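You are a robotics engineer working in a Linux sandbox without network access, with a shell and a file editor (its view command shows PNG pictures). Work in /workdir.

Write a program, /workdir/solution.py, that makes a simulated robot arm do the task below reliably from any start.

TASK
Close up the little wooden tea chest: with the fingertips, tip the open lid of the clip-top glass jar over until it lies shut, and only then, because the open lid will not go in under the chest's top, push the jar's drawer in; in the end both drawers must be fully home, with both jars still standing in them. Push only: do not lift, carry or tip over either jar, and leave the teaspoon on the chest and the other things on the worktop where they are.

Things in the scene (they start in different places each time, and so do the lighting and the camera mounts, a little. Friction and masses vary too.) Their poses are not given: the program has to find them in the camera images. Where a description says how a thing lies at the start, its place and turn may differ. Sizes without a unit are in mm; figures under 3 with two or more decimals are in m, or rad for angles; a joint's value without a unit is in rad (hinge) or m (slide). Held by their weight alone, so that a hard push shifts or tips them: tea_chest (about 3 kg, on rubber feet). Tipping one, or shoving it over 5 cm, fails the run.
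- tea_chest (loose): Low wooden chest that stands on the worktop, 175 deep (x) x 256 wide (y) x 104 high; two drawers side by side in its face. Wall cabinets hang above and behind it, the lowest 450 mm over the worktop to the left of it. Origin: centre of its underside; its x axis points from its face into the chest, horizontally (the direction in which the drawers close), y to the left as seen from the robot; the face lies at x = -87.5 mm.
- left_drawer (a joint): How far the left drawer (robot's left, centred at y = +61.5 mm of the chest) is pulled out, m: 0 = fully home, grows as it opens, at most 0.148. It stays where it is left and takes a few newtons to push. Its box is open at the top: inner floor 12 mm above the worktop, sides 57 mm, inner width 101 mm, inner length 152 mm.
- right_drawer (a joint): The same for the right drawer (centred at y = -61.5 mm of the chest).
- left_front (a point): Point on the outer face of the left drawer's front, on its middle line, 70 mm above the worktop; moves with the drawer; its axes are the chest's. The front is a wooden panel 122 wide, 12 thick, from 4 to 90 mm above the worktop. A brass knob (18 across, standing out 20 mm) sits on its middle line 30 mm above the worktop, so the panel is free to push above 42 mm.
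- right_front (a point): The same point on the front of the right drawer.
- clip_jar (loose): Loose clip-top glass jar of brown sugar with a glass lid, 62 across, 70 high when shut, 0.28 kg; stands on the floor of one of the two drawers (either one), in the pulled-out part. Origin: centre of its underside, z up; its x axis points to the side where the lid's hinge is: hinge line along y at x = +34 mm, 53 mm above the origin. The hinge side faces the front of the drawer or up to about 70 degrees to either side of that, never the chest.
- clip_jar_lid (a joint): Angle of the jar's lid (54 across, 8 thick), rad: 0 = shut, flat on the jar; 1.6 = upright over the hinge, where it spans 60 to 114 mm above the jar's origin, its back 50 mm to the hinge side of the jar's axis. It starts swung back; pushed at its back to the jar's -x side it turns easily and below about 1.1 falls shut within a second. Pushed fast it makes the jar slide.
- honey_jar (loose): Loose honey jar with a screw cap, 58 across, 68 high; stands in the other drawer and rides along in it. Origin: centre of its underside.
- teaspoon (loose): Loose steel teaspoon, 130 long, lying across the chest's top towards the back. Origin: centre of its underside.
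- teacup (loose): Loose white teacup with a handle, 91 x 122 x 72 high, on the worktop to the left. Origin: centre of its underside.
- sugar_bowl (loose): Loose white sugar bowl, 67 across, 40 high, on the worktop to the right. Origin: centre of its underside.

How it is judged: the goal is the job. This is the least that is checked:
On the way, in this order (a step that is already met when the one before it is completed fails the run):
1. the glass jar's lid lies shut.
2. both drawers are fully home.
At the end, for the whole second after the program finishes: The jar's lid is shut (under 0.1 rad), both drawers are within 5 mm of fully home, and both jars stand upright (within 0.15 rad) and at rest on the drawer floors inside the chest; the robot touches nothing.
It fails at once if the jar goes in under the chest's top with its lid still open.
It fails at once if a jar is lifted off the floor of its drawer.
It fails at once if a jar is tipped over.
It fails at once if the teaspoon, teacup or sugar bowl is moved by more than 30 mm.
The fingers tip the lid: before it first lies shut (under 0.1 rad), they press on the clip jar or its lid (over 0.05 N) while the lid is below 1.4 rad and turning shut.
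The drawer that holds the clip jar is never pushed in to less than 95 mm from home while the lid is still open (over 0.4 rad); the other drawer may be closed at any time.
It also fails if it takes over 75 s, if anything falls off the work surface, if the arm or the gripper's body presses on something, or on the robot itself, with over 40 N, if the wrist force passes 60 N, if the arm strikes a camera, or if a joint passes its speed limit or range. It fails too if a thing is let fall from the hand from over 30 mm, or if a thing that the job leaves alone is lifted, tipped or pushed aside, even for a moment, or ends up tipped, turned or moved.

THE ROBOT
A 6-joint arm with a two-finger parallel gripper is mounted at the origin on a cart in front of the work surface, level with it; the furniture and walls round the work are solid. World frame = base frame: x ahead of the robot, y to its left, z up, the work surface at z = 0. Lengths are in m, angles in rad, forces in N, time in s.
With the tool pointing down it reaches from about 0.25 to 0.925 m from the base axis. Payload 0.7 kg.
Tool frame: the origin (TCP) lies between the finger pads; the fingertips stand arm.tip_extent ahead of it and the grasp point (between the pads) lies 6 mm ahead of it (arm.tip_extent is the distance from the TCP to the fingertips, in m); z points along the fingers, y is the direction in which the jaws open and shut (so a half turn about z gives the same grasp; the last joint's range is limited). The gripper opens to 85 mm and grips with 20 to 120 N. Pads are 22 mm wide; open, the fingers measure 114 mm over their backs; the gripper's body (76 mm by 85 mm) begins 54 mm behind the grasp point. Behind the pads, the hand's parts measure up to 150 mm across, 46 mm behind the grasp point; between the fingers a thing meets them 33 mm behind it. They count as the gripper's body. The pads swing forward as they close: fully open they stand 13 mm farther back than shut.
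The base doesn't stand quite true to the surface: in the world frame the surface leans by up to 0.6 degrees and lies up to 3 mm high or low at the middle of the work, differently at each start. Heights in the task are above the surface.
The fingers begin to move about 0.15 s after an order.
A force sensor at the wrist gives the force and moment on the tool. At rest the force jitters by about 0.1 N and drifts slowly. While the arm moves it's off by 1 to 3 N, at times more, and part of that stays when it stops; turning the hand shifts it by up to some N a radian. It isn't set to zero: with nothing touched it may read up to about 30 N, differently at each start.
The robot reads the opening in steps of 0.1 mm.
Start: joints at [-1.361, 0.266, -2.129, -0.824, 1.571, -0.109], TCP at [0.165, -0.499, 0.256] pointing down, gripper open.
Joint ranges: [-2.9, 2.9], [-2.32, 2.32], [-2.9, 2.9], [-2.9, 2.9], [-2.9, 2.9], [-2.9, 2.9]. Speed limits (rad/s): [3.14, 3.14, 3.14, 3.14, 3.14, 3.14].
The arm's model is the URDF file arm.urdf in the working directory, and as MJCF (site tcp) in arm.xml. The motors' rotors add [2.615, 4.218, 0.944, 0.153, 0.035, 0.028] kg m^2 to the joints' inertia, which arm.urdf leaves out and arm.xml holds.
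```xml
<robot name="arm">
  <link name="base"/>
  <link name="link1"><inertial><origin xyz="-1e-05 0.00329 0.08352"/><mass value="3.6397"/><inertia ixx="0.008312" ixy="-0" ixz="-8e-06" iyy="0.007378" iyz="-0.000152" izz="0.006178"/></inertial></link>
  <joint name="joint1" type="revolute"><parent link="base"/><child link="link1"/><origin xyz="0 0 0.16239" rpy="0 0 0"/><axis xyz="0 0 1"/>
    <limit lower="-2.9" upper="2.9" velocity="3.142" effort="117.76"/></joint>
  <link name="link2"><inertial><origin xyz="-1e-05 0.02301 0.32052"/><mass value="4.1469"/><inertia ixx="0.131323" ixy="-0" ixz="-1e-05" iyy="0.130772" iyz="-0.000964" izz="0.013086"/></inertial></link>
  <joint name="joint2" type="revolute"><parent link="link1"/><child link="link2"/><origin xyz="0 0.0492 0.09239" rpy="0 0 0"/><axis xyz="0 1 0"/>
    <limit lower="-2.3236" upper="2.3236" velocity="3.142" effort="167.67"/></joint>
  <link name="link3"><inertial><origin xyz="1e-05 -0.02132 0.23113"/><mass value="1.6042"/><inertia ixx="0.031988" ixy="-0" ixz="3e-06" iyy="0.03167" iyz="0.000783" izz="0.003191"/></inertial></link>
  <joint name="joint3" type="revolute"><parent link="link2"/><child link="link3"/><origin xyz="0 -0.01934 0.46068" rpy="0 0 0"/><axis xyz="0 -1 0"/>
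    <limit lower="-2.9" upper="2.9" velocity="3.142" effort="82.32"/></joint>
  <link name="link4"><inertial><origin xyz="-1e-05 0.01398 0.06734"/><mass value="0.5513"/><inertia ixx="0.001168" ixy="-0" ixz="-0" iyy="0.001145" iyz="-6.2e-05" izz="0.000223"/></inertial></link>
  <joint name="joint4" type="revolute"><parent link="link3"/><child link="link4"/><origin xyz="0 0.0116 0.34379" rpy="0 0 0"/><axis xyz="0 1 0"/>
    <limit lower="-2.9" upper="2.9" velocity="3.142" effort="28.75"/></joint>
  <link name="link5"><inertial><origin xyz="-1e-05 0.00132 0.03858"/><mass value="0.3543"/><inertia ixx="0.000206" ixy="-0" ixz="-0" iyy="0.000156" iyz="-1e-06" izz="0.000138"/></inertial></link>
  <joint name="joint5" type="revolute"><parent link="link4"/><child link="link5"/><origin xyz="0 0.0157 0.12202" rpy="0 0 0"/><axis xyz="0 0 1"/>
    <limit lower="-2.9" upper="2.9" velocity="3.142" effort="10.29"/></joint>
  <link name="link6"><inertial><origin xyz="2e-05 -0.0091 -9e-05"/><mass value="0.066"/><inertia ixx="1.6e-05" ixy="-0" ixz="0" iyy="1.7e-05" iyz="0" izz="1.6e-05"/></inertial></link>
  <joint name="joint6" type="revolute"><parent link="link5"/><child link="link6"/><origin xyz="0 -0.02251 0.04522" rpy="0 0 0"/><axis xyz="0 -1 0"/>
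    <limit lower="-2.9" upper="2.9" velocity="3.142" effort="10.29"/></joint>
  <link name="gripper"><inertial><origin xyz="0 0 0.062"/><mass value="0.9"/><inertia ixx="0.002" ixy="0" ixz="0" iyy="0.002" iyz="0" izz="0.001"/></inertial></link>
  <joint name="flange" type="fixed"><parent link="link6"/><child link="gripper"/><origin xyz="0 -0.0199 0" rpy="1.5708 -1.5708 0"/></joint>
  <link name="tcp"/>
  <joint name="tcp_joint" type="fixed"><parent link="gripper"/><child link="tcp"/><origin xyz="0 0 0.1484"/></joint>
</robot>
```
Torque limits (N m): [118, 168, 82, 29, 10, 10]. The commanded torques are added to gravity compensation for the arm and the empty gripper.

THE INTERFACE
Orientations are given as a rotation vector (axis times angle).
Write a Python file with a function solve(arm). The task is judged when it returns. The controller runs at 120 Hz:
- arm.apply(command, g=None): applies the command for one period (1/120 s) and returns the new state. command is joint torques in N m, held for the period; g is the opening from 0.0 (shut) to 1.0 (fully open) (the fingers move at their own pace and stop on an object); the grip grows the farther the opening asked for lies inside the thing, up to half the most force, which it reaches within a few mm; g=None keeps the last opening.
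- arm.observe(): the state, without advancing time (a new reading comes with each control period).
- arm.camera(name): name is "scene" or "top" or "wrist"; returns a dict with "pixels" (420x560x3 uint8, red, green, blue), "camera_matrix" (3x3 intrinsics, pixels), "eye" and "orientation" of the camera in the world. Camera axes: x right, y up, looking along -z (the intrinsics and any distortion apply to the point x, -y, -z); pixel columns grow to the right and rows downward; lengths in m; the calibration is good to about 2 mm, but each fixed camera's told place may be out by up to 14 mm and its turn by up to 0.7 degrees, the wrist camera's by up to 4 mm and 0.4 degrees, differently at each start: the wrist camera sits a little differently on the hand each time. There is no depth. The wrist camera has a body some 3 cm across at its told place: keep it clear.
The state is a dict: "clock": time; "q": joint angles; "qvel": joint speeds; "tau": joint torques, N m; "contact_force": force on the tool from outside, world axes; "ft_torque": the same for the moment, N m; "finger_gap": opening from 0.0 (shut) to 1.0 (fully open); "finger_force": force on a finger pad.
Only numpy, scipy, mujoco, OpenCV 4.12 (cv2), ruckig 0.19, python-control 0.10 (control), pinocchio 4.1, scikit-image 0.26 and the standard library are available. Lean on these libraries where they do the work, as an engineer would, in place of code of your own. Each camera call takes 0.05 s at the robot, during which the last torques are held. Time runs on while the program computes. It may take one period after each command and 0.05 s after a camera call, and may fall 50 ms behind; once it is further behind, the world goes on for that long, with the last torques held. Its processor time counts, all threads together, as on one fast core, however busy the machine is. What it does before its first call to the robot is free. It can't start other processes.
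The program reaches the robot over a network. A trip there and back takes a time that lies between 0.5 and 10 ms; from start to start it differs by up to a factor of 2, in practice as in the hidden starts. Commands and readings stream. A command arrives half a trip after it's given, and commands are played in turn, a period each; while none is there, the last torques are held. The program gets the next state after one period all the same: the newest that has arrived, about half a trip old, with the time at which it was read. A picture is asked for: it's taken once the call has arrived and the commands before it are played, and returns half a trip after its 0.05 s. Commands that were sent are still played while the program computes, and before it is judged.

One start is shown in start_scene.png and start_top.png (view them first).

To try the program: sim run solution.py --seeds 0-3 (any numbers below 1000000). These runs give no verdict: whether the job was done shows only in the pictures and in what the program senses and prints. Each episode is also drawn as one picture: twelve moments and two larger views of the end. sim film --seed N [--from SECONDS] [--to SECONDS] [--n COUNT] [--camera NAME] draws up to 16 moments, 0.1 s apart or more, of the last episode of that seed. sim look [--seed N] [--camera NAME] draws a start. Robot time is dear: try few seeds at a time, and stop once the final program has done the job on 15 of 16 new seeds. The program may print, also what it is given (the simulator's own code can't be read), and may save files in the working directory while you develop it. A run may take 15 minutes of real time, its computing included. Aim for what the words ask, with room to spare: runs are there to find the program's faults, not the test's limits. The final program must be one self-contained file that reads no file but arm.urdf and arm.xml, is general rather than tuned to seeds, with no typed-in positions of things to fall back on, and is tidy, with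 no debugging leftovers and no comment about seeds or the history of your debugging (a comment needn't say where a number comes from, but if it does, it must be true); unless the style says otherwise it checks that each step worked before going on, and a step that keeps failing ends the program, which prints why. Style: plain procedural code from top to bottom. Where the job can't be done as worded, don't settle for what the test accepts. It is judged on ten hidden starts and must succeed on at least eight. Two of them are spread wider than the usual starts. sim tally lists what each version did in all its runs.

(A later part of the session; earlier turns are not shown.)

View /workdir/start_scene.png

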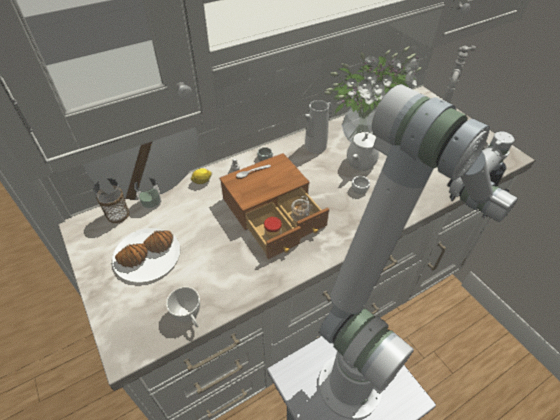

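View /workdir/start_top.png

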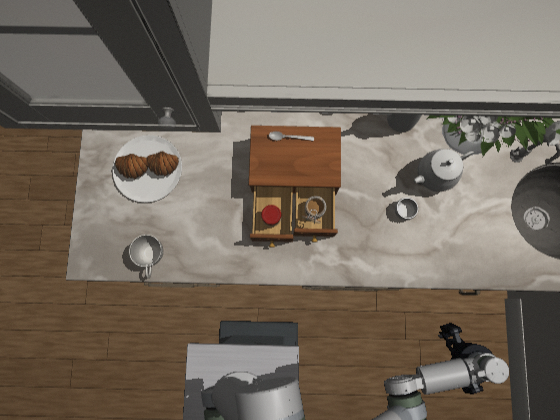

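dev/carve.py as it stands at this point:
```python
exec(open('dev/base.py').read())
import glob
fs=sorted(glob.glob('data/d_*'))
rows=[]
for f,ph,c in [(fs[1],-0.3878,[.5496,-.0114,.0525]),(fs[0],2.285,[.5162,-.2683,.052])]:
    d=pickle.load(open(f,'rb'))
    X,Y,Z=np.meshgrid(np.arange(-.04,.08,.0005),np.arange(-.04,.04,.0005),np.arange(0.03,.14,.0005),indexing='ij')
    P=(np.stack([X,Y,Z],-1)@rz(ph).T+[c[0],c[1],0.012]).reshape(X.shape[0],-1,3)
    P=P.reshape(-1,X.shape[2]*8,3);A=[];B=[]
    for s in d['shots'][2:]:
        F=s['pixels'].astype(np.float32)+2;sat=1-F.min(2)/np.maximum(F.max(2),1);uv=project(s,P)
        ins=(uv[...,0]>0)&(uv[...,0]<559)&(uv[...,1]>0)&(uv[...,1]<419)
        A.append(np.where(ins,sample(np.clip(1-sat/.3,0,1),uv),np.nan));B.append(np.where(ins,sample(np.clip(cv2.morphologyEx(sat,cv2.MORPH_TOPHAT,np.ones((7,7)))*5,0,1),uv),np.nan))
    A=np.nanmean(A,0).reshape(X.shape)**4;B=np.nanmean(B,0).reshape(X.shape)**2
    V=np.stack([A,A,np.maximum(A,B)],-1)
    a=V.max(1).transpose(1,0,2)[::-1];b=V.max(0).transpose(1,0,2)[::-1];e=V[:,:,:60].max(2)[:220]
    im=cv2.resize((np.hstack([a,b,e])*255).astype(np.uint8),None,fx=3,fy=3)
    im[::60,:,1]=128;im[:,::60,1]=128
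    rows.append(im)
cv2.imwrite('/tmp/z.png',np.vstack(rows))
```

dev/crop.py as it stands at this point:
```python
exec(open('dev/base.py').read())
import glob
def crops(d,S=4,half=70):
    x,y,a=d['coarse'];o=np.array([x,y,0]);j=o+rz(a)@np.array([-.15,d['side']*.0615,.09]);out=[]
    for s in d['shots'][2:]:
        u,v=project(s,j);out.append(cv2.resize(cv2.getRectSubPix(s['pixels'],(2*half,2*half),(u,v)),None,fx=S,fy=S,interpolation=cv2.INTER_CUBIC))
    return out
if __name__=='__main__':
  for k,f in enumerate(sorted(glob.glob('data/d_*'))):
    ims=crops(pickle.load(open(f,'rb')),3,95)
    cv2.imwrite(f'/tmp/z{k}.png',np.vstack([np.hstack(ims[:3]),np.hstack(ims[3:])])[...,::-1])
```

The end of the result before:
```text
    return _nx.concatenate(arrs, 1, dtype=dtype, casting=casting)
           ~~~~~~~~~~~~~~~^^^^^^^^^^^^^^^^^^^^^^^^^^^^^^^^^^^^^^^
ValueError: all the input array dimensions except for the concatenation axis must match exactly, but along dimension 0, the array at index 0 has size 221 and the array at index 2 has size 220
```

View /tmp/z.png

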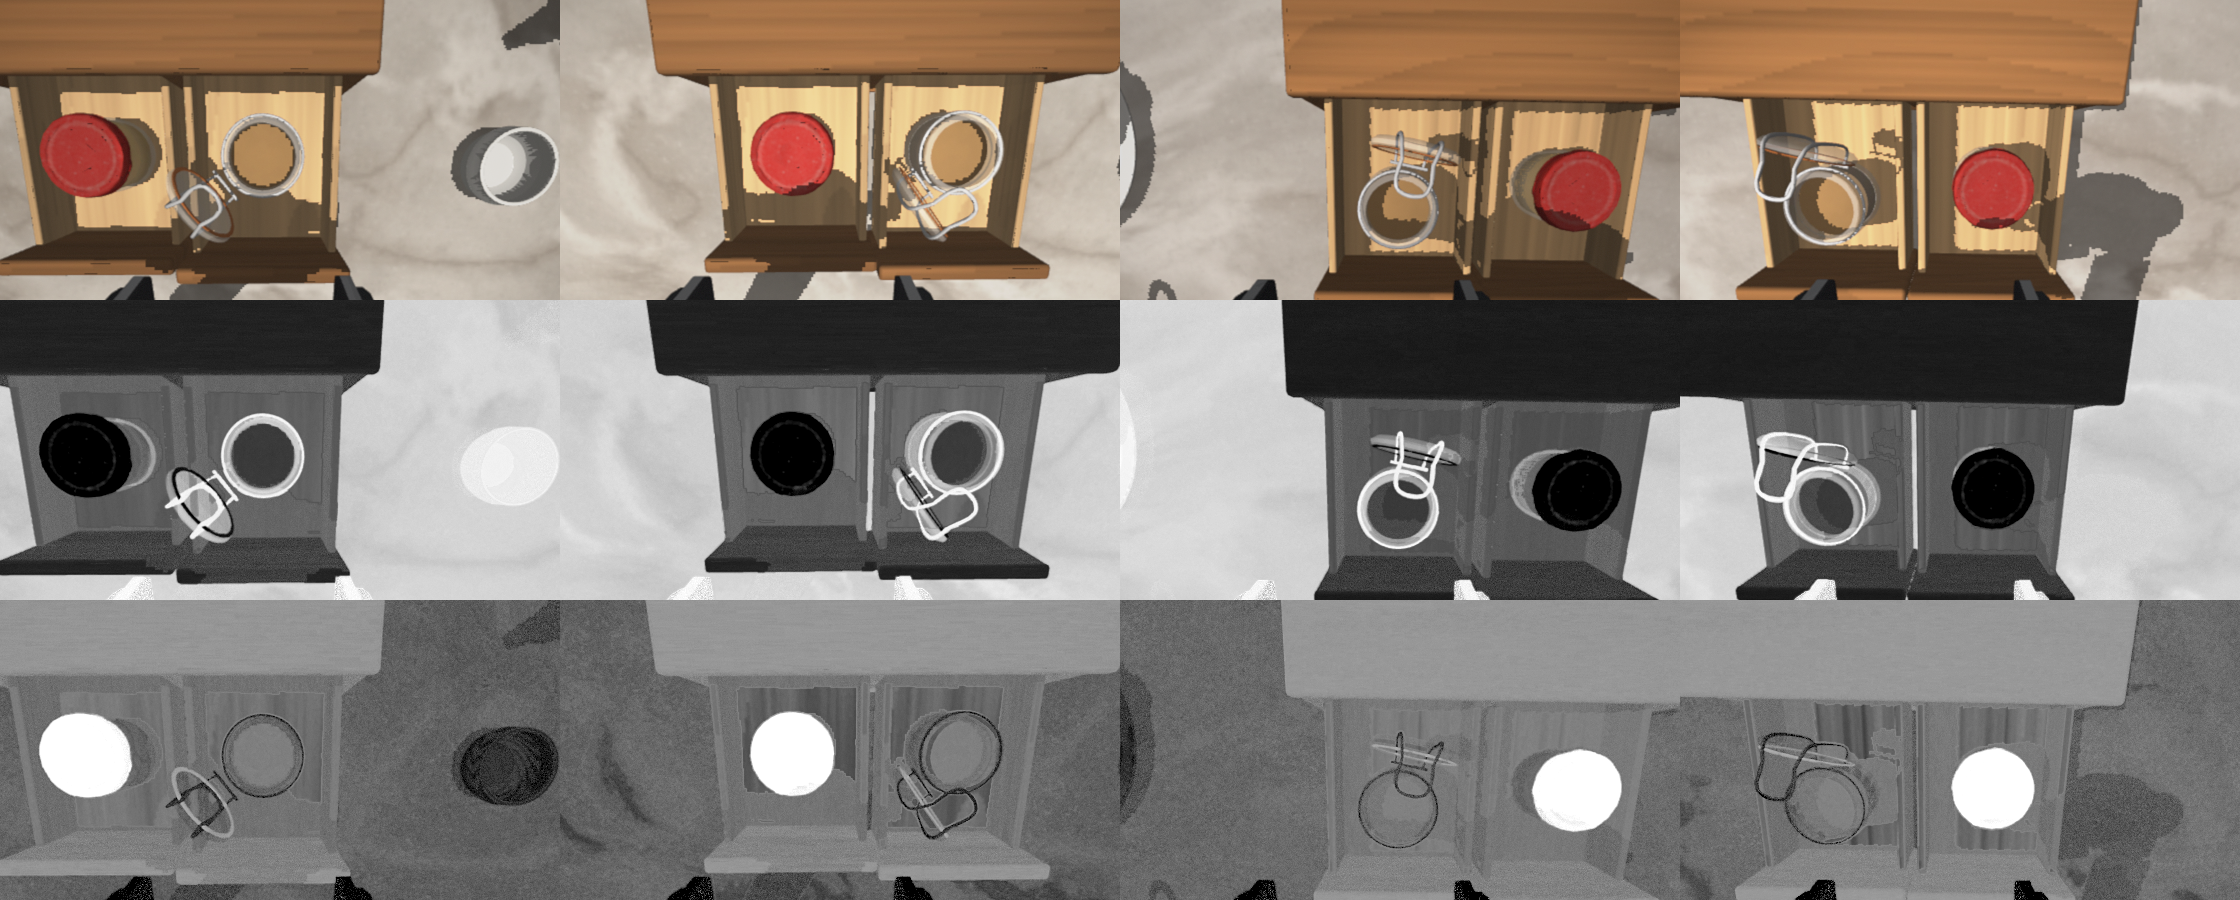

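```bash
cd /workdir; sed -i 's/\[:220\]/[:221]/' dev/carve.py; python dev/carve.py 2>&1 | tail -3
```

View /tmp/z.png

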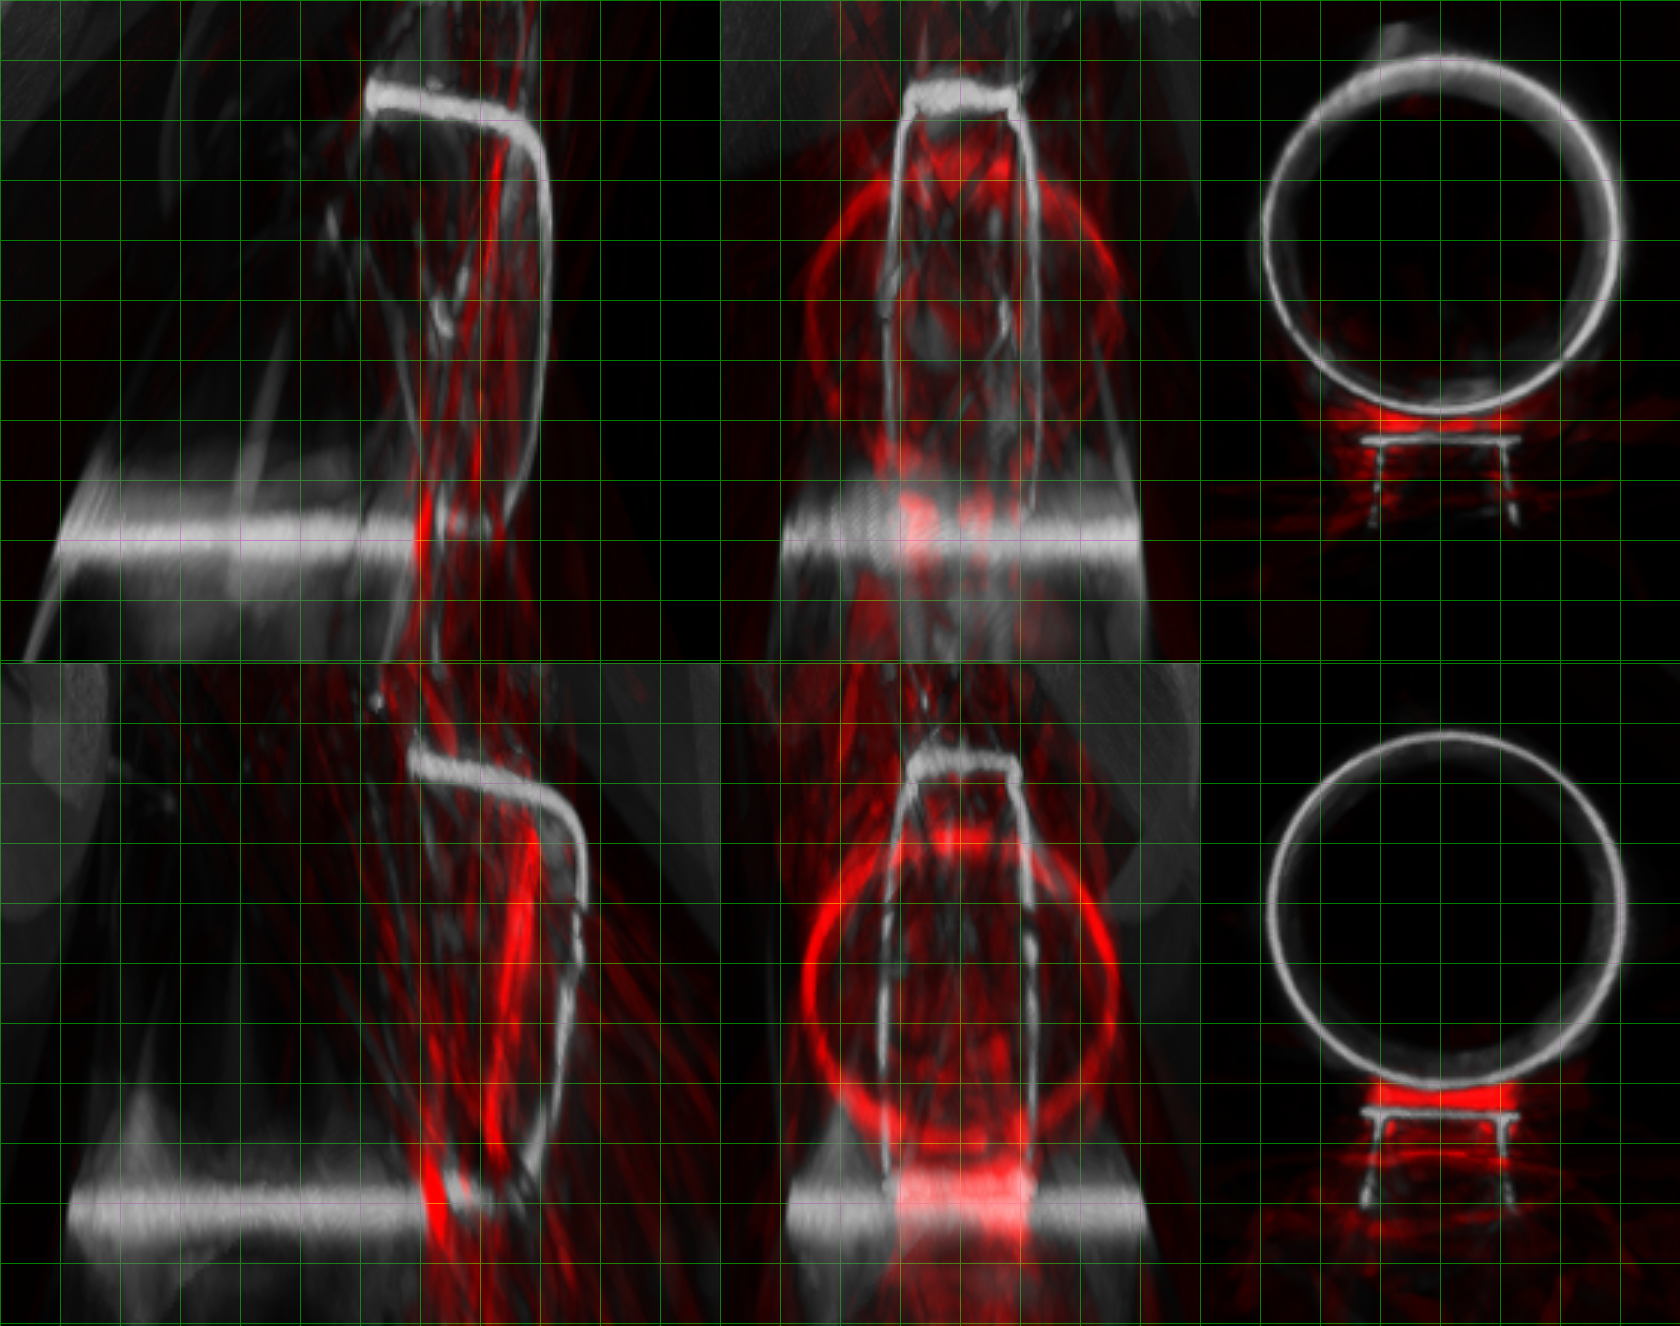

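```bash
cd /workdir; python - <<'E'
exec(open('dev/base.py').read())
import glob
from scipy.optimize import least_squares
np.set_printoptions(precision=3,suppress=True,linewidth=200)
for r in (.30,.33,.36,.39,.42,.46,.5,.55):
    row=[]
    for t in (-.3,-.15,0,.15,.3):
        R=tool(0,t)
        try: row.append(ik(np.array([r,0,.068])-R[:,2]*.025,R,np.array([0,.6,-2.4,-1.4,1.57,0]))[2])
        except: row.append(np.nan)
    print(r,np.array(row))
d=pickle.load(open(sorted(glob.glob('data/d_*'))[1],'rb'))
t,s=d['shots'][:2]
a,b=t['pixels'].copy(),s['pixels'].copy()
for im,c in((a,t),(b,s)):
  for P,col in (([[.61,.03,.45],[.61,.4,.45]],(255,0,0)),([[.61,.03,.45],[.9,.03,.45]],(255,0,0)),([[.63,.03,.55],[.63,-.5,.55]],(0,0,255)),([[.36,.4,0],[.36,-.5,0]],(0,255,0))):
    u=project(c,np.array(P)).round().astype(int);cv2.line(im,tuple(u[0]),tuple(u[1]),col,1)
cv2.imwrite('/tmp/z.png',cv2.resize(np.hstack([a,b])[...,::-1],None,fx=1.6,fy=1.6))
E
```

View /tmp/z.png

```text
0.3 [-2.698 -2.831 -2.995    nan    nan]
0.33 [-2.61  -2.734 -2.865 -3.018    nan]
0.36 [-2.523 -2.643 -2.762 -2.876 -2.978]
0.39 [-2.438 -2.555 -2.667 -2.77  -2.852]
0.42 [-2.352 -2.468 -2.577 -2.675 -2.75 ]
0.46 [-2.236 -2.352 -2.46  -2.554 -2.626]
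0.5 [-2.118 -2.236 -2.343 -2.436 -2.508]
0.55 [-1.966 -2.087 -2.196 -2.289 -2.362]
```

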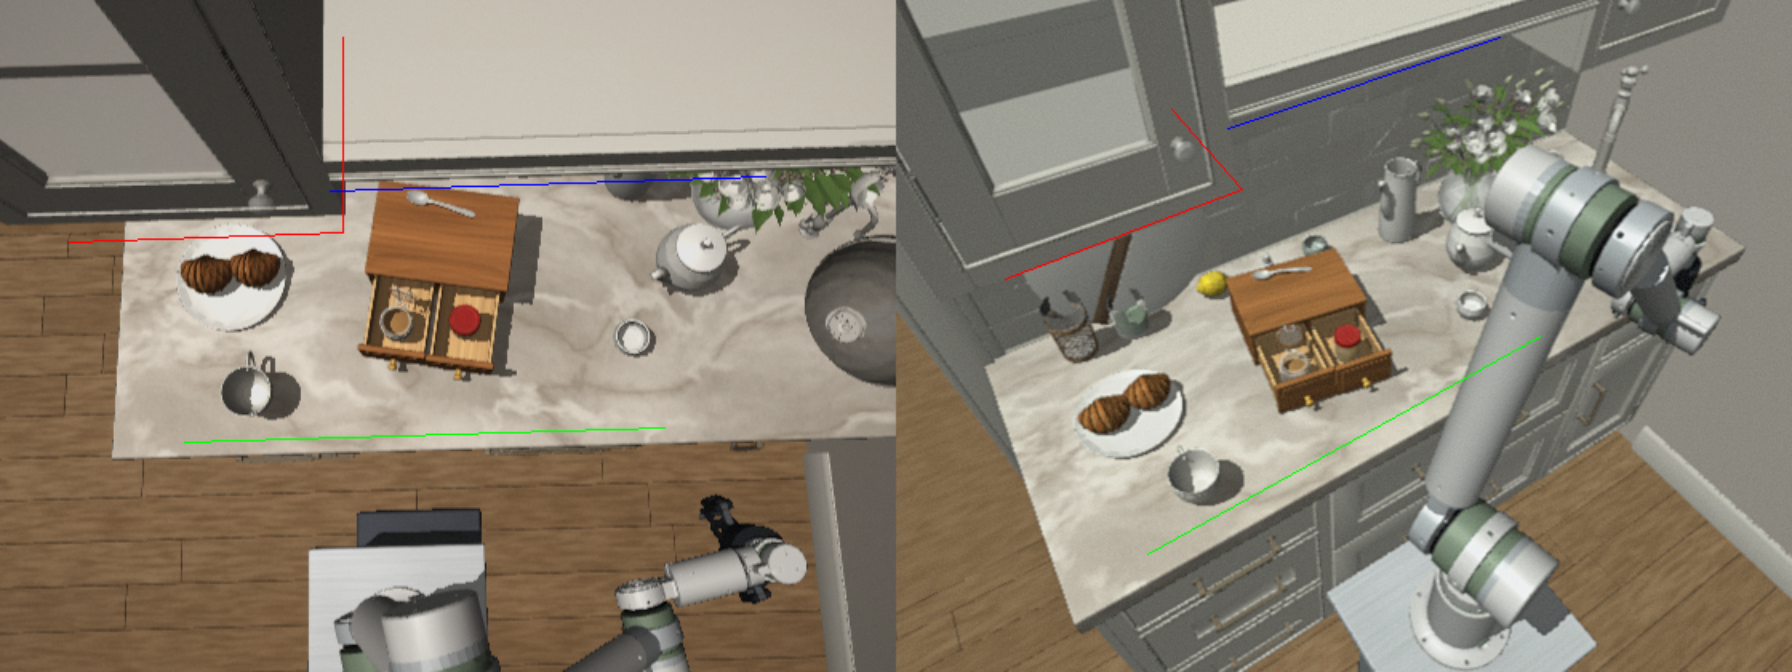

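```bash
cd /workdir; cat > solution.py <<'E'
"""Close up the tea chest: tip the clip jar's lid shut, then push both drawers home.

The top camera finds the chest roughly. The wrist camera then measures the chest, the drawer
fronts and the jar, whose steel wires and rubber gasket are fitted as a 3-D model. All pushing
is done with the shut fingers. A frame is an array (x, y, z, yaw); units are m, rad, N and s.
"""
import itertools

import cv2
import mujoco
import numpy as np
from ruckig import InputParameter, Ruckig, Trajectory
from scipy.interpolate import CubicSpline
from scipy.ndimage import map_coordinates
from scipy.optimize import minimize
from scipy.spatial.transform import Rotation, Slerp

cv2.setNumThreads(1)

# Arm and hand
DT = 1 / 120
MODEL = mujoco.MjModel.from_xml_path("arm.xml")
MODEL.opt.gravity[:] = 0  # the robot compensates gravity itself
DATA = mujoco.MjData(MODEL)
BANDWIDTH = 26.0
DRY_FRICTION = np.array([6.8, 9.2, 4.3, 1.04, 0.47, 0.51])
VISCOUS_FRICTION = np.array([3.0, 6.5, 2.0, 0.32, 0.35, 0.25])
MAX_INTEGRAL = np.array([12.0, 14.0, 9.0, 5.0, 3.0, 1.0])
JOINT_MARGIN = 0.05
FINGER_HALF_WIDTH = 0.011
CAMERA_IN_TOOL = np.array([0.084, 0.016, -0.118])  # nominal, used only to aim the camera
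FREE_SPEED, NEAR_SPEED = 0.30, 0.08
FREE_FORCE, NEAR_FORCE = 15.0, 7.0
TRAVEL_HEIGHT = 0.165  # fingertips clear the open lid and its wire bail

# Chest
HALF_DEPTH, HALF_WIDTH, CHEST_HEIGHT = 0.0875, 0.128, 0.104
DRAWER_Y = {"left": 0.0615, "right": -0.0615}
DRAWER_FLOOR, FRONT_HEIGHT = 0.012, 0.090
HOME_X = -HALF_DEPTH  # outer face of a front that is home
MAX_PULL = 0.148
HOME_TOLERANCE = 0.003

# Jar: the neck wire in the jar's frame; bail and gasket relative to the hinge, lid shut
HINGE = np.array([0.034, 0.0, 0.053])
TURN = np.linspace(0, 2 * np.pi, 36, endpoint=False)
CIRCLE = np.c_[np.cos(TURN), np.sin(TURN), 0 * TURN]
NECK = 0.0293 * CIRCLE + [0, 0, 0.051]
GASKET = 0.0253 * CIRCLE + [-0.0345, 0, 0.0055]
HALF_BAIL = 0.001 * np.array([
    [0, 2, 0], [0, 6, 0], [0, 10, 0], [-0.6, 10.8, 5], [-1.3, 11.5, 10.4], [-10.5, 12, 13.3],
    [-23.7, 12.5, 14.8], [-38.7, 12.5, 14.7], [-53.6, 11.5, 13.6], [-63.5, 10.5, 11.3],
    [-67.2, 9.5, 6.5], [-68.2, 9.5, 1.5], [-68.9, 9.5, -3.6], [-69.4, 9.3, -8], [-69.8, 9, -11.7],
    [-70.5, 6, -15.8], [-70.4, 2, -17.2]])
BAIL = np.r_[HALF_BAIL, HALF_BAIL * [1, -1, 1]]
LID_REACH, LID_BACK = 0.061, 0.016  # far edge and outer face of the lid, from the hinge
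LID_SHUT = 0.08
MIN_JAR_FIT = 0.25

ATTEMPTS = 3


# ---------------------------------------------------------------- geometry

def place(frame, points):
    """World positions of points given in a frame; both arguments broadcast."""
    x, y, z, yaw = np.moveaxis(np.asarray(frame)[..., :4], -1, 0)
    u, v, w = np.moveaxis(np.asarray(points), -1, 0)
    c, s = np.cos(yaw), np.sin(yaw)
    return np.stack(np.broadcast_arrays(x + c * u - s * v, y + s * u + c * v, z + w), axis=-1)


def locate(frame, point):
    """A world point expressed in a frame."""
    return place([0, 0, 0, -frame[3]], point - frame[:3])


def grid(*axes):
    """All combinations of the given values, one per row."""
    return np.stack(np.meshgrid(*axes, indexing="ij"), axis=-1).reshape(-1, len(axes))


def hand(yaw, lean=0.0):
    """Tool orientation: fingers down, camera toward yaw, fingertips leaning toward yaw."""
    return Rotation.from_euler("ZYX", [yaw, -lean, np.pi])


# ---------------------------------------------------------------- motion

def tool_pose(q):
    DATA.qpos[:] = q
    mujoco.mj_kinematics(MODEL, DATA)
    return DATA.site_xpos[0].copy(), Rotation.from_matrix(DATA.site_xmat[0].reshape(3, 3))


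def fingertip(robot):
    position, rotation = tool_pose(robot["state"]["q"])
    return position + rotation.apply([0, 0, robot["arm"].tip_extent]), rotation


def inverse_kinematics(position, rotation, q):
    jacobian = np.zeros((6, 6))
    for _ in range(30):
        here, turned = tool_pose(q)
        error = np.r_[position - here, (rotation * turned.inv()).as_rotvec()]
        if np.abs(error).max() < 1e-5 and np.all(np.abs(q) < MODEL.jnt_range[:, 1] - JOINT_MARGIN):
            return q
        mujoco.mj_comPos(MODEL, DATA)
        mujoco.mj_jacSite(MODEL, DATA, jacobian[:3], jacobian[3:], 0)
        q = q + np.linalg.lstsq(jacobian, error)[0]
    raise RuntimeError(f"the hand cannot reach {position.round(3)}")


def servo(robot, q, velocity=np.zeros(6), acceleration=np.zeros(6)):
    """One period of computed-torque control with friction feed-forward, fingers shut."""
    state = robot["state"]
    DATA.qpos[:], DATA.qvel[:] = state["q"], state["qvel"]
    mujoco.mj_forward(MODEL, DATA)
    inertia = np.zeros((6, 6))
    mujoco.mj_fullM(MODEL, DATA, inertia)
    spring = BANDWIDTH ** 2 * inertia @ (q - state["q"])
    robot["integral"] = np.clip(robot["integral"] + 4 * DT * spring, -MAX_INTEGRAL, MAX_INTEGRAL)
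    torque = (spring + robot["integral"] + DATA.qfrc_bias
              + inertia @ (acceleration + 1.6 * BANDWIDTH * (velocity - state["qvel"]))
              + DRY_FRICTION * np.tanh(velocity / 0.01) + VISCOUS_FRICTION * velocity)
    robot["state"] = robot["arm"].apply(torque, 0.0)


def rest(robot, duration):
    """Stand still on joint friction, so that pictures and computing cannot disturb the arm."""
    robot["integral"] = np.zeros(6)
    forces = []
    for _ in range(round(duration / DT)):
        robot["state"] = robot["arm"].apply(np.zeros(6), 0.0)
        forces.append(robot["state"]["contact_force"])
    return np.mean(forces[-4:], axis=0)


def glide(robot, tip, rotation, speed, force_limit, no_load=None):
    """Move the fingertips in a straight line; False if the force limit stopped them."""
    standing_force = rest(robot, 0.05)
    no_load = standing_force if no_load is None else no_load
    start, start_rotation = fingertip(robot)
    turning = Slerp([0, 1], Rotation.concatenate([start_rotation, rotation]))
    length = max(np.linalg.norm(tip - start), 0.2 * (rotation * start_rotation.inv()).magnitude(), 1e-3)
    knots = np.linspace(0, 1, 4 + int(length / 0.04))
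    joints = [robot["state"]["q"]]
    for s in knots[1:]:
        position = start + s * (tip - start) - turning(s).apply([0, 0, robot["arm"].tip_extent])
        joints.append(inverse_kinematics(position, turning(s), joints[-1]))
    path = CubicSpline(knots * length, joints)

    limits, timing = InputParameter(1), Trajectory(1)
    limits.current_position, limits.target_position = [0.0], [length]
    limits.max_velocity, limits.max_acceleration, limits.max_jerk = [speed], [0.8], [5.0]
    Ruckig(1).calculate(limits, timing)

    load = np.zeros(3)
    for t in np.arange(DT, timing.duration + 0.15, DT):
        (s,), (v,), (a,) = timing.at_time(min(t, timing.duration))
        servo(robot, path(s), path(s, 1) * v, path(s, 1) * a + path(s, 2) * v * v)
        load += 0.4 * (robot["state"]["contact_force"] - no_load - load)
        if np.linalg.norm(load) > force_limit:
            stop = robot["state"]["q"]
            for _ in range(12):
                servo(robot, stop)
            return False
    return True


def travel(robot, tip, rotation):
    """Rise to travel height if need be, then move through free space."""
    here, turned = fingertip(robot)
    clear = here[2] > TRAVEL_HEIGHT - 0.01 or glide(
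        robot, np.r_[here[:2], TRAVEL_HEIGHT], turned, FREE_SPEED, FREE_FORCE)
    if not (clear and glide(robot, tip, rotation, FREE_SPEED, FREE_FORCE)):
        raise RuntimeError("the hand met something in what should be free space")


def descend(robot, tip, rotation):
    """Come down to a point from above; False if something is in the way."""
    travel(robot, np.r_[tip[:2], TRAVEL_HEIGHT], rotation)
    return glide(robot, tip, rotation, NEAR_SPEED, NEAR_FORCE)


# ---------------------------------------------------------------- pictures

def take_picture(robot, name):
    """A camera reading with the shadow-proof feature maps that the fits use."""
    rest(robot, 0.1)
    view = dict(robot["arm"].camera(name))
    return add_features(view)


def add_features(view):
    view["axes"] = Rotation.from_rotvec(view["orientation"]).as_matrix() * [1, -1, -1]
    rgb = view["pixels"].astype(np.float32) + 2
    view["colour"] = rgb / rgb.sum(axis=2, keepdims=True)
    view["saturation"] = saturation = 1 - rgb.min(axis=2) / rgb.max(axis=2)
    view["wire"] = thin_lines(np.clip(1 - saturation / 0.4, 0, 1), 11, 0.6)
    view["gasket"] = thin_lines(np.clip(saturation, 0.3, None), 7, 0.2)
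    return view


def thin_lines(image, width, contrast):
    """Strength, 0 to 1, of bright lines narrower than width pixels."""
    lines = cv2.morphologyEx(image, cv2.MORPH_TOPHAT, np.ones((width, width), np.uint8))
    return cv2.GaussianBlur(np.clip(lines / contrast, 0, 1), (0, 0), 1.0)


def sample(view, image, points):
    """Values of an image where world points appear in the view."""
    pixel = (points - view["eye"]) @ (view["axes"] @ view["camera_matrix"].T)
    return map_coordinates(image, [pixel[..., 1] / pixel[..., 2], pixel[..., 0] / pixel[..., 2]], order=1)


def look_from(robot, eye, yaw):
    """Take a wrist picture with the camera at eye and the fingers pointing down."""
    rotation = hand(yaw)
    travel(robot, eye + rotation.apply([0, 0, robot["arm"].tip_extent] - CAMERA_IN_TOOL), rotation)
    return take_picture(robot, "wrist")


def best_of(score, candidates):
    return candidates[np.argmax(score(candidates))]


def polish(score, start, steps):
    """Maximise a score near start."""
    n = len(start)
    result = minimize(lambda d: -score((start + d * steps)[None])[0], np.zeros(n), method="Nelder-Mead",
                      options={"initial_simplex": np.eye(n + 1, n, -1), "xatol": 0.03, "maxfev": 300})
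    return start + result.x * steps


# ---------------------------------------------------------------- finding the chest

def find_chest(view):
    """Rough chest frame: the strongly coloured rectangle of the right size on the pale worktop."""
    step = 0.004
    xs, ys = np.arange(0.40, 1.0, step), np.arange(-0.55, 0.45, step)
    plane = grid(xs, ys, [CHEST_HEIGHT])
    plan_view = sample(view, view["saturation"], plane).reshape(len(xs), len(ys))
    offsets = grid(*[np.arange(-50, 51) * step] * 2, [0.0])
    best, chest = 0.0, None
    for yaw in np.arange(-0.7, 0.7, 0.04):
        local = np.abs(place([0, 0, 0, -yaw], offsets))
        outside = np.maximum(local[:, 0] - HALF_DEPTH, local[:, 1] - HALF_WIDTH).reshape(101, 101)
        top, border = outside < 0, (outside >= 0) & (outside < 0.02)
        contrast = cv2.filter2D(plan_view, -1, top / top.sum() - border / border.sum())
        if contrast.max() > best:
            best, chest = contrast.max(), np.r_[plane[contrast.argmax(), :2], 0.0, yaw]
    if best < 0.2:
        raise RuntimeError("the top camera does not show the chest")
    return chest


def look_at_chest(robot, chest):
    """View from above the chest's face, where the fronts show only by their top edges."""
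    return look_from(robot, place(chest, [-HALF_DEPTH + 0.01, 0, 0.335]), chest[3])


def refine_chest(view, chest):
    """Fit the front and side edges of the chest's top in a wrist view."""
    def outline(grow):
        front = grid([-HALF_DEPTH - grow], np.linspace(-0.12, 0.12, 30), [CHEST_HEIGHT])
        sides = grid(np.linspace(-0.08, -0.04, 6), [-HALF_WIDTH - grow, HALF_WIDTH + grow], [CHEST_HEIGHT])
        return np.r_[front, sides]

    def contrast(poses, gap):
        frames = np.insert(poses, 2, chest[2], axis=1)[:, None]
        inner, outer = (sample(view, saturation, place(frames, outline(g))) for g in (-gap, gap))
        return np.clip(inner - outer, -0.2, 0.2).mean(axis=1)

    saturation = cv2.GaussianBlur(view["saturation"], (0, 0), 2.0)
    shifts = np.arange(-0.039, 0.04, 0.003)
    candidates = chest[[0, 1, 3]] + grid(shifts, shifts, np.arange(-0.075, 0.08, 0.025))
    pose = best_of(lambda p: contrast(p, 0.004), candidates)
    pose = polish(lambda p: contrast(p, 0.002), pose, np.array([0.002, 0.002, 0.01]))
    if contrast(pose[None], 0.004)[0] < 0.06:
        raise RuntimeError("the wrist camera does not show the chest's edges")
    return np.insert(pose, 2, chest[2])


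def measure_pulls(view, chest):
    """How far each drawer stands out: the outermost strip with the colour of the chest's top."""
    patch = place(chest, grid(np.linspace(-0.08, -0.05, 5), np.linspace(-0.1, 0.1, 15), [CHEST_HEIGHT]))
    wood = [np.median(sample(view, view["colour"][..., k], patch)) for k in range(3)]
    difference = np.linalg.norm(view["colour"] - wood, axis=2)
    pulls = np.arange(-0.02, MAX_PULL + 0.012, 0.00025)
    found = {}
    for side, y in DRAWER_Y.items():
        lines = place(chest, grid(HOME_X - pulls, y * np.linspace(1.2, 1.85, 15), [FRONT_HEIGHT]))
        profile = np.median(sample(view, difference, lines).reshape(len(pulls), -1), axis=1)
        wooden = pulls[profile < 0.06]
        if len(wooden) == 0:
            raise RuntimeError(f"the front of the {side} drawer is not in view")
        found[side] = wooden[-1]
    return found


# ---------------------------------------------------------------- finding the jar
# A jar is an array (x, y, z, yaw, lid angle): its frame and how far its lid is open.

def on_lid(angle, points):
    """Points fixed to the lid, in the jar's frame."""
    x, y, z = np.moveaxis(np.asarray(points), -1, 0)
    c, s = np.cos(angle), np.sin(angle)
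    return HINGE + np.stack(np.broadcast_arrays(c * x + s * z, y, c * z - s * x), axis=-1)


def support(views, feature, jars, points):
    """Mean strength of a feature map along points of each candidate jar."""
    world = place(jars[:, None], points)
    return np.mean([sample(view, view[feature], world).mean(axis=1) for view in views], axis=0)


def neck_fit(views, jars):
    return support(views, "wire", jars, NECK)


def lid_fit(views, jars):
    angle = jars[:, 4:]
    return (support(views, "wire", jars, on_lid(angle, BAIL))
            + support(views, "gasket", jars, on_lid(angle, GASKET))) / 2


def find_neck(view, chest):
    """Rough jar position: the grey wire ring in one of the drawers."""
    across = np.arange(-0.024, 0.025, 0.002)
    spots = grid(np.arange(-0.225, -0.10, 0.002), np.add.outer(list(DRAWER_Y.values()), across).ravel(),
                 [DRAWER_FLOOR])
    return best_of(lambda j: neck_fit([view], j), np.c_[place(chest, spots), np.zeros((len(spots), 2))])


def fit_jar(views, jar):
    """Fit the jar's place, hinge direction and lid angle to several views."""
    shifts = np.arange(-0.012, 0.0121, 0.0015)
    nearby = grid(shifts, shifts, np.arange(-0.008, 0.0081, 0.002), [0], [0])
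    jar = best_of(lambda j: neck_fit(views, j), jar + nearby)
    lids = grid(*jar[:3, None], np.arange(-np.pi, np.pi, 0.06), np.arange(0, 2.3, 0.05))
    jar = best_of(lambda j: lid_fit(views, j), lids)
    jar = polish(lambda j: neck_fit(views, j) + lid_fit(views, j), jar,
                 np.array([0.001, 0.001, 0.001, 0.03, 0.03]))
    return jar, min(neck_fit(views, jar[None])[0], lid_fit(views, jar[None])[0])


def inspect_jar(robot, chest, jar):
    """Measure the jar from either side of it, adding views while the fit is poor."""
    views = []
    for x, y in [(0.03, 0.055), (0.03, -0.055), (0.0, -0.02), (0.06, 0.02)]:
        eye = place([jar[0], jar[1], 0, chest[3]], [x, y, TRAVEL_HEIGHT + 0.143])
        views.append(look_from(robot, eye, chest[3]))
        if len(views) >= 2:
            fitted, quality = fit_jar(views, jar)
            if quality > MIN_JAR_FIT:
                print(f"jar at {fitted[:3].round(4)}, hinge toward {fitted[3]:.2f}, "
                      f"lid at {fitted[4]:.2f} rad (fit {quality:.2f})")
                return fitted
    raise RuntimeError("the clip jar and its lid cannot be made out")


# ---------------------------------------------------------------- the job

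def tip_lid(robot, chest, jar):
    """Come down behind the lid and sweep it slowly over the jar's mouth."""
    back = max(on_lid(jar[4], [-LID_REACH, 0, LID_BACK])[0], HINGE[0] + LID_BACK)
    start = place(jar, [back + FINGER_HALF_WIDTH + 0.012, 0, 0])
    end = place(jar, [FINGER_HALF_WIDTH + 0.008, 0, 0])
    over_chest = locate(chest, start)[0] > -HALF_DEPTH - 0.025
    start[2] = end[2] = chest[2] + (CHEST_HEIGHT + 0.009 if over_chest else FRONT_HEIGHT + 0.012)
    # Any of the four flat sides of the shut fingers will do: take the one that needs least turning.
    rotation = hand(chest[3] + (jar[3] - chest[3] + np.pi / 4) % (np.pi / 2) - np.pi / 4)
    if not descend(robot, start, rotation):
        print("something is in the way behind the lid")
    elif not glide(robot, end, rotation, 0.035, NEAR_FORCE):
        print("the lid resists")
    rest(robot, 0.5)


def pushing_pose(chest, side, pull):
    """Fingertip pose that puts the fingers' front edge on the front of a drawer pulled out so far."""
    contact = place(chest, [HOME_X - pull, DRAWER_Y[side], 0.068])
    # The fingertips lead, except close to the base, where that would fold the elbow too far.
    lean = np.interp(np.hypot(*contact[:2]), [0.31, 0.47], [-0.3, 0.25])
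    rotation = hand(chest[3], lean)
    return contact - rotation.apply([FINGER_HALF_WIDTH, 0, 0]), rotation


def push_drawer(robot, chest, side, pull):
    """Push a drawer in, creeping over the last stretch until it is felt to stop."""
    if not descend(robot, *pushing_pose(chest, side, max(pull, 0) + 0.022)):
        print(f"something is in the way in front of the {side} drawer")
        return
    no_load = rest(robot, 0.1)
    if glide(robot, *pushing_pose(chest, side, 0.012), 0.05, 12.0, no_load):
        glide(robot, *pushing_pose(chest, side, -0.010), 0.012, 12.0, no_load)
    tip, rotation = fingertip(robot)
    felt = HOME_X - locate(chest, tip + rotation.apply([FINGER_HALF_WIDTH, 0, 0]))[0]
    print(f"{side} drawer felt to stop {1000 * felt:.1f} mm from home")
    glide(robot, *pushing_pose(chest, side, felt + 0.025), NEAR_SPEED, FREE_FORCE, no_load)


def close_up(robot):
    chest = find_chest(take_picture(robot, "top"))
    for _ in range(2):  # the second view is aimed by the first
        view = look_at_chest(robot, chest)
        chest = refine_chest(view, chest)
    print(f"chest at {chest[:2].round(4)}, turned {chest[3]:.3f} rad")

    jar = inspect_jar(robot, chest, find_neck(view, chest))
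    chest[2] = (jar[2] - DRAWER_FLOOR) / 2  # the nominal and the seen worktop height are about equally sure
    for attempt in itertools.count():
        if jar[4] < LID_SHUT:
            break
        if attempt == ATTEMPTS:
            raise RuntimeError("the lid will not shut, so the drawers are left open")
        tip_lid(robot, chest, jar)
        jar = inspect_jar(robot, chest, jar)

    for attempt in itertools.count():
        view = look_at_chest(robot, chest)
        chest = refine_chest(view, chest)
        pulls = measure_pulls(view, chest)
        print(f"chest at {chest[:2].round(4)}; " + ", ".join(
            f"{side} drawer seen {1000 * pull:.1f} mm out" for side, pull in pulls.items()))
        still_open = [side for side in pulls if pulls[side] > HOME_TOLERANCE]
        if not still_open:
            break
        if attempt == ATTEMPTS:
            raise RuntimeError(f"drawers that will not go home: {', '.join(still_open)}")
        for side in still_open:
            push_drawer(robot, chest, side, pulls[side])


def solve(arm):
    robot = {"arm": arm, "state": arm.observe(), "integral": np.zeros(6)}
    try:
        close_up(robot)
        print("done: the lid is shut and both drawers are home")
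    except RuntimeError as reason:
        print(f"stopped: {reason}")
    rest(robot, 0.2)
E
cat > dev/off.py <<'E'
import sys,pickle,glob,time;sys.path.insert(0,'.')
from solution import *
np.set_printoptions(precision=4,suppress=True,linewidth=200)
def proj(v,P):
    p=(P-v['eye'])@(v['axes']@v['camera_matrix'].T);return p[...,:2]/p[...,2:]
def draw(v,jar=None,chest=None):
    im=cv2.resize(v['pixels'],None,fx=2,fy=2)
    P=[]
    if jar is not None:P+=[place(jar,np.r_[NECK,on_lid(jar[4],BAIL),on_lid(jar[4],GASKET)])]
    if chest is not None:P+=[place(chest,np.r_[grid([-HALF_DEPTH],np.linspace(-.128,.128,20),[.104]),grid(np.linspace(-.0875,.0875,12),[-.128,.128],[.104])])]
    for u in proj(v,np.vstack(P)):cv2.circle(im,tuple((u*2+.5).round().astype(int)),2,(0,255,0),-1)
    return im[...,::-1]
if __name__=='__main__':
  out=[]
  for f in sorted(glob.glob('data/d_*')):
    V=[add_features(s) for s in pickle.load(open(f,'rb'))['shots']];t=time.time()
    c=find_chest(V[0]);print(c,time.time()-t);c=refine_chest(V[2],c);print(c,measure_pulls(V[2],c),time.time()-t)
    j=find_neck(V[2],c);print(j,time.time()-t)
    for vs in ([V[5],V[6]],[V[3],V[7]],V[2:]):
        J,q=fit_jar(vs,j);print(J,q,neck_fit(vs,J[None]),lid_fit(vs,J[None]),time.time()-t)
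    out.append(np.hstack([draw(V[2],J,c),draw(V[5],J,c)])[:660])
  cv2.imwrite('/tmp/z.png',np.vstack(out))
E
python dev/off.py
```

View /tmp/z.png

```text
[ 0.652 -0.214  0.     0.02 ] 0.12126564979553223
[ 0.6476 -0.2039  0.      0.0344] {'left': np.float64(0.12575000000000014), 'right': np.float64(0.11950000000000012)} 0.20404767990112305
[ 0.5148 -0.268   0.012   0.      0.    ] 0.21213054656982422
[ 0.515  -0.2683  0.0111  2.2566  1.7144] 0.7055502 [0.8604] [0.7056] 0.3033130168914795
[ 0.5147 -0.2681  0.0093  2.2624  1.722 ] 0.7310677 [0.8785] [0.7311] 0.41678452491760254
[ 0.515  -0.2682  0.0106  2.2597  1.7156] 0.6929173 [0.8237] [0.6929] 0.6382699012756348
[ 0.716 -0.098  0.    -0.18 ] 0.11774134635925293
[ 0.6973 -0.0997  0.     -0.1656] {'left': np.float64(0.13625000000000015), 'right': np.float64(0.1035000000000001)} 0.18768024444580078
[ 0.549  -0.0105  0.012   0.      0.    ] 0.19514155387878418
[ 0.5487 -0.0113  0.0118 -0.376   1.6402] 0.5837879 [0.8333] [0.5838] 0.2913212776184082
[ 0.5487 -0.0111  0.0115 -0.3835  1.6401] 0.53555715 [0.8552] [0.5356] 0.412400484085083
[ 0.5487 -0.0112  0.0114 -0.3804  1.6409] 0.5329327 [0.861] [0.5329] 0.627861738204956
```

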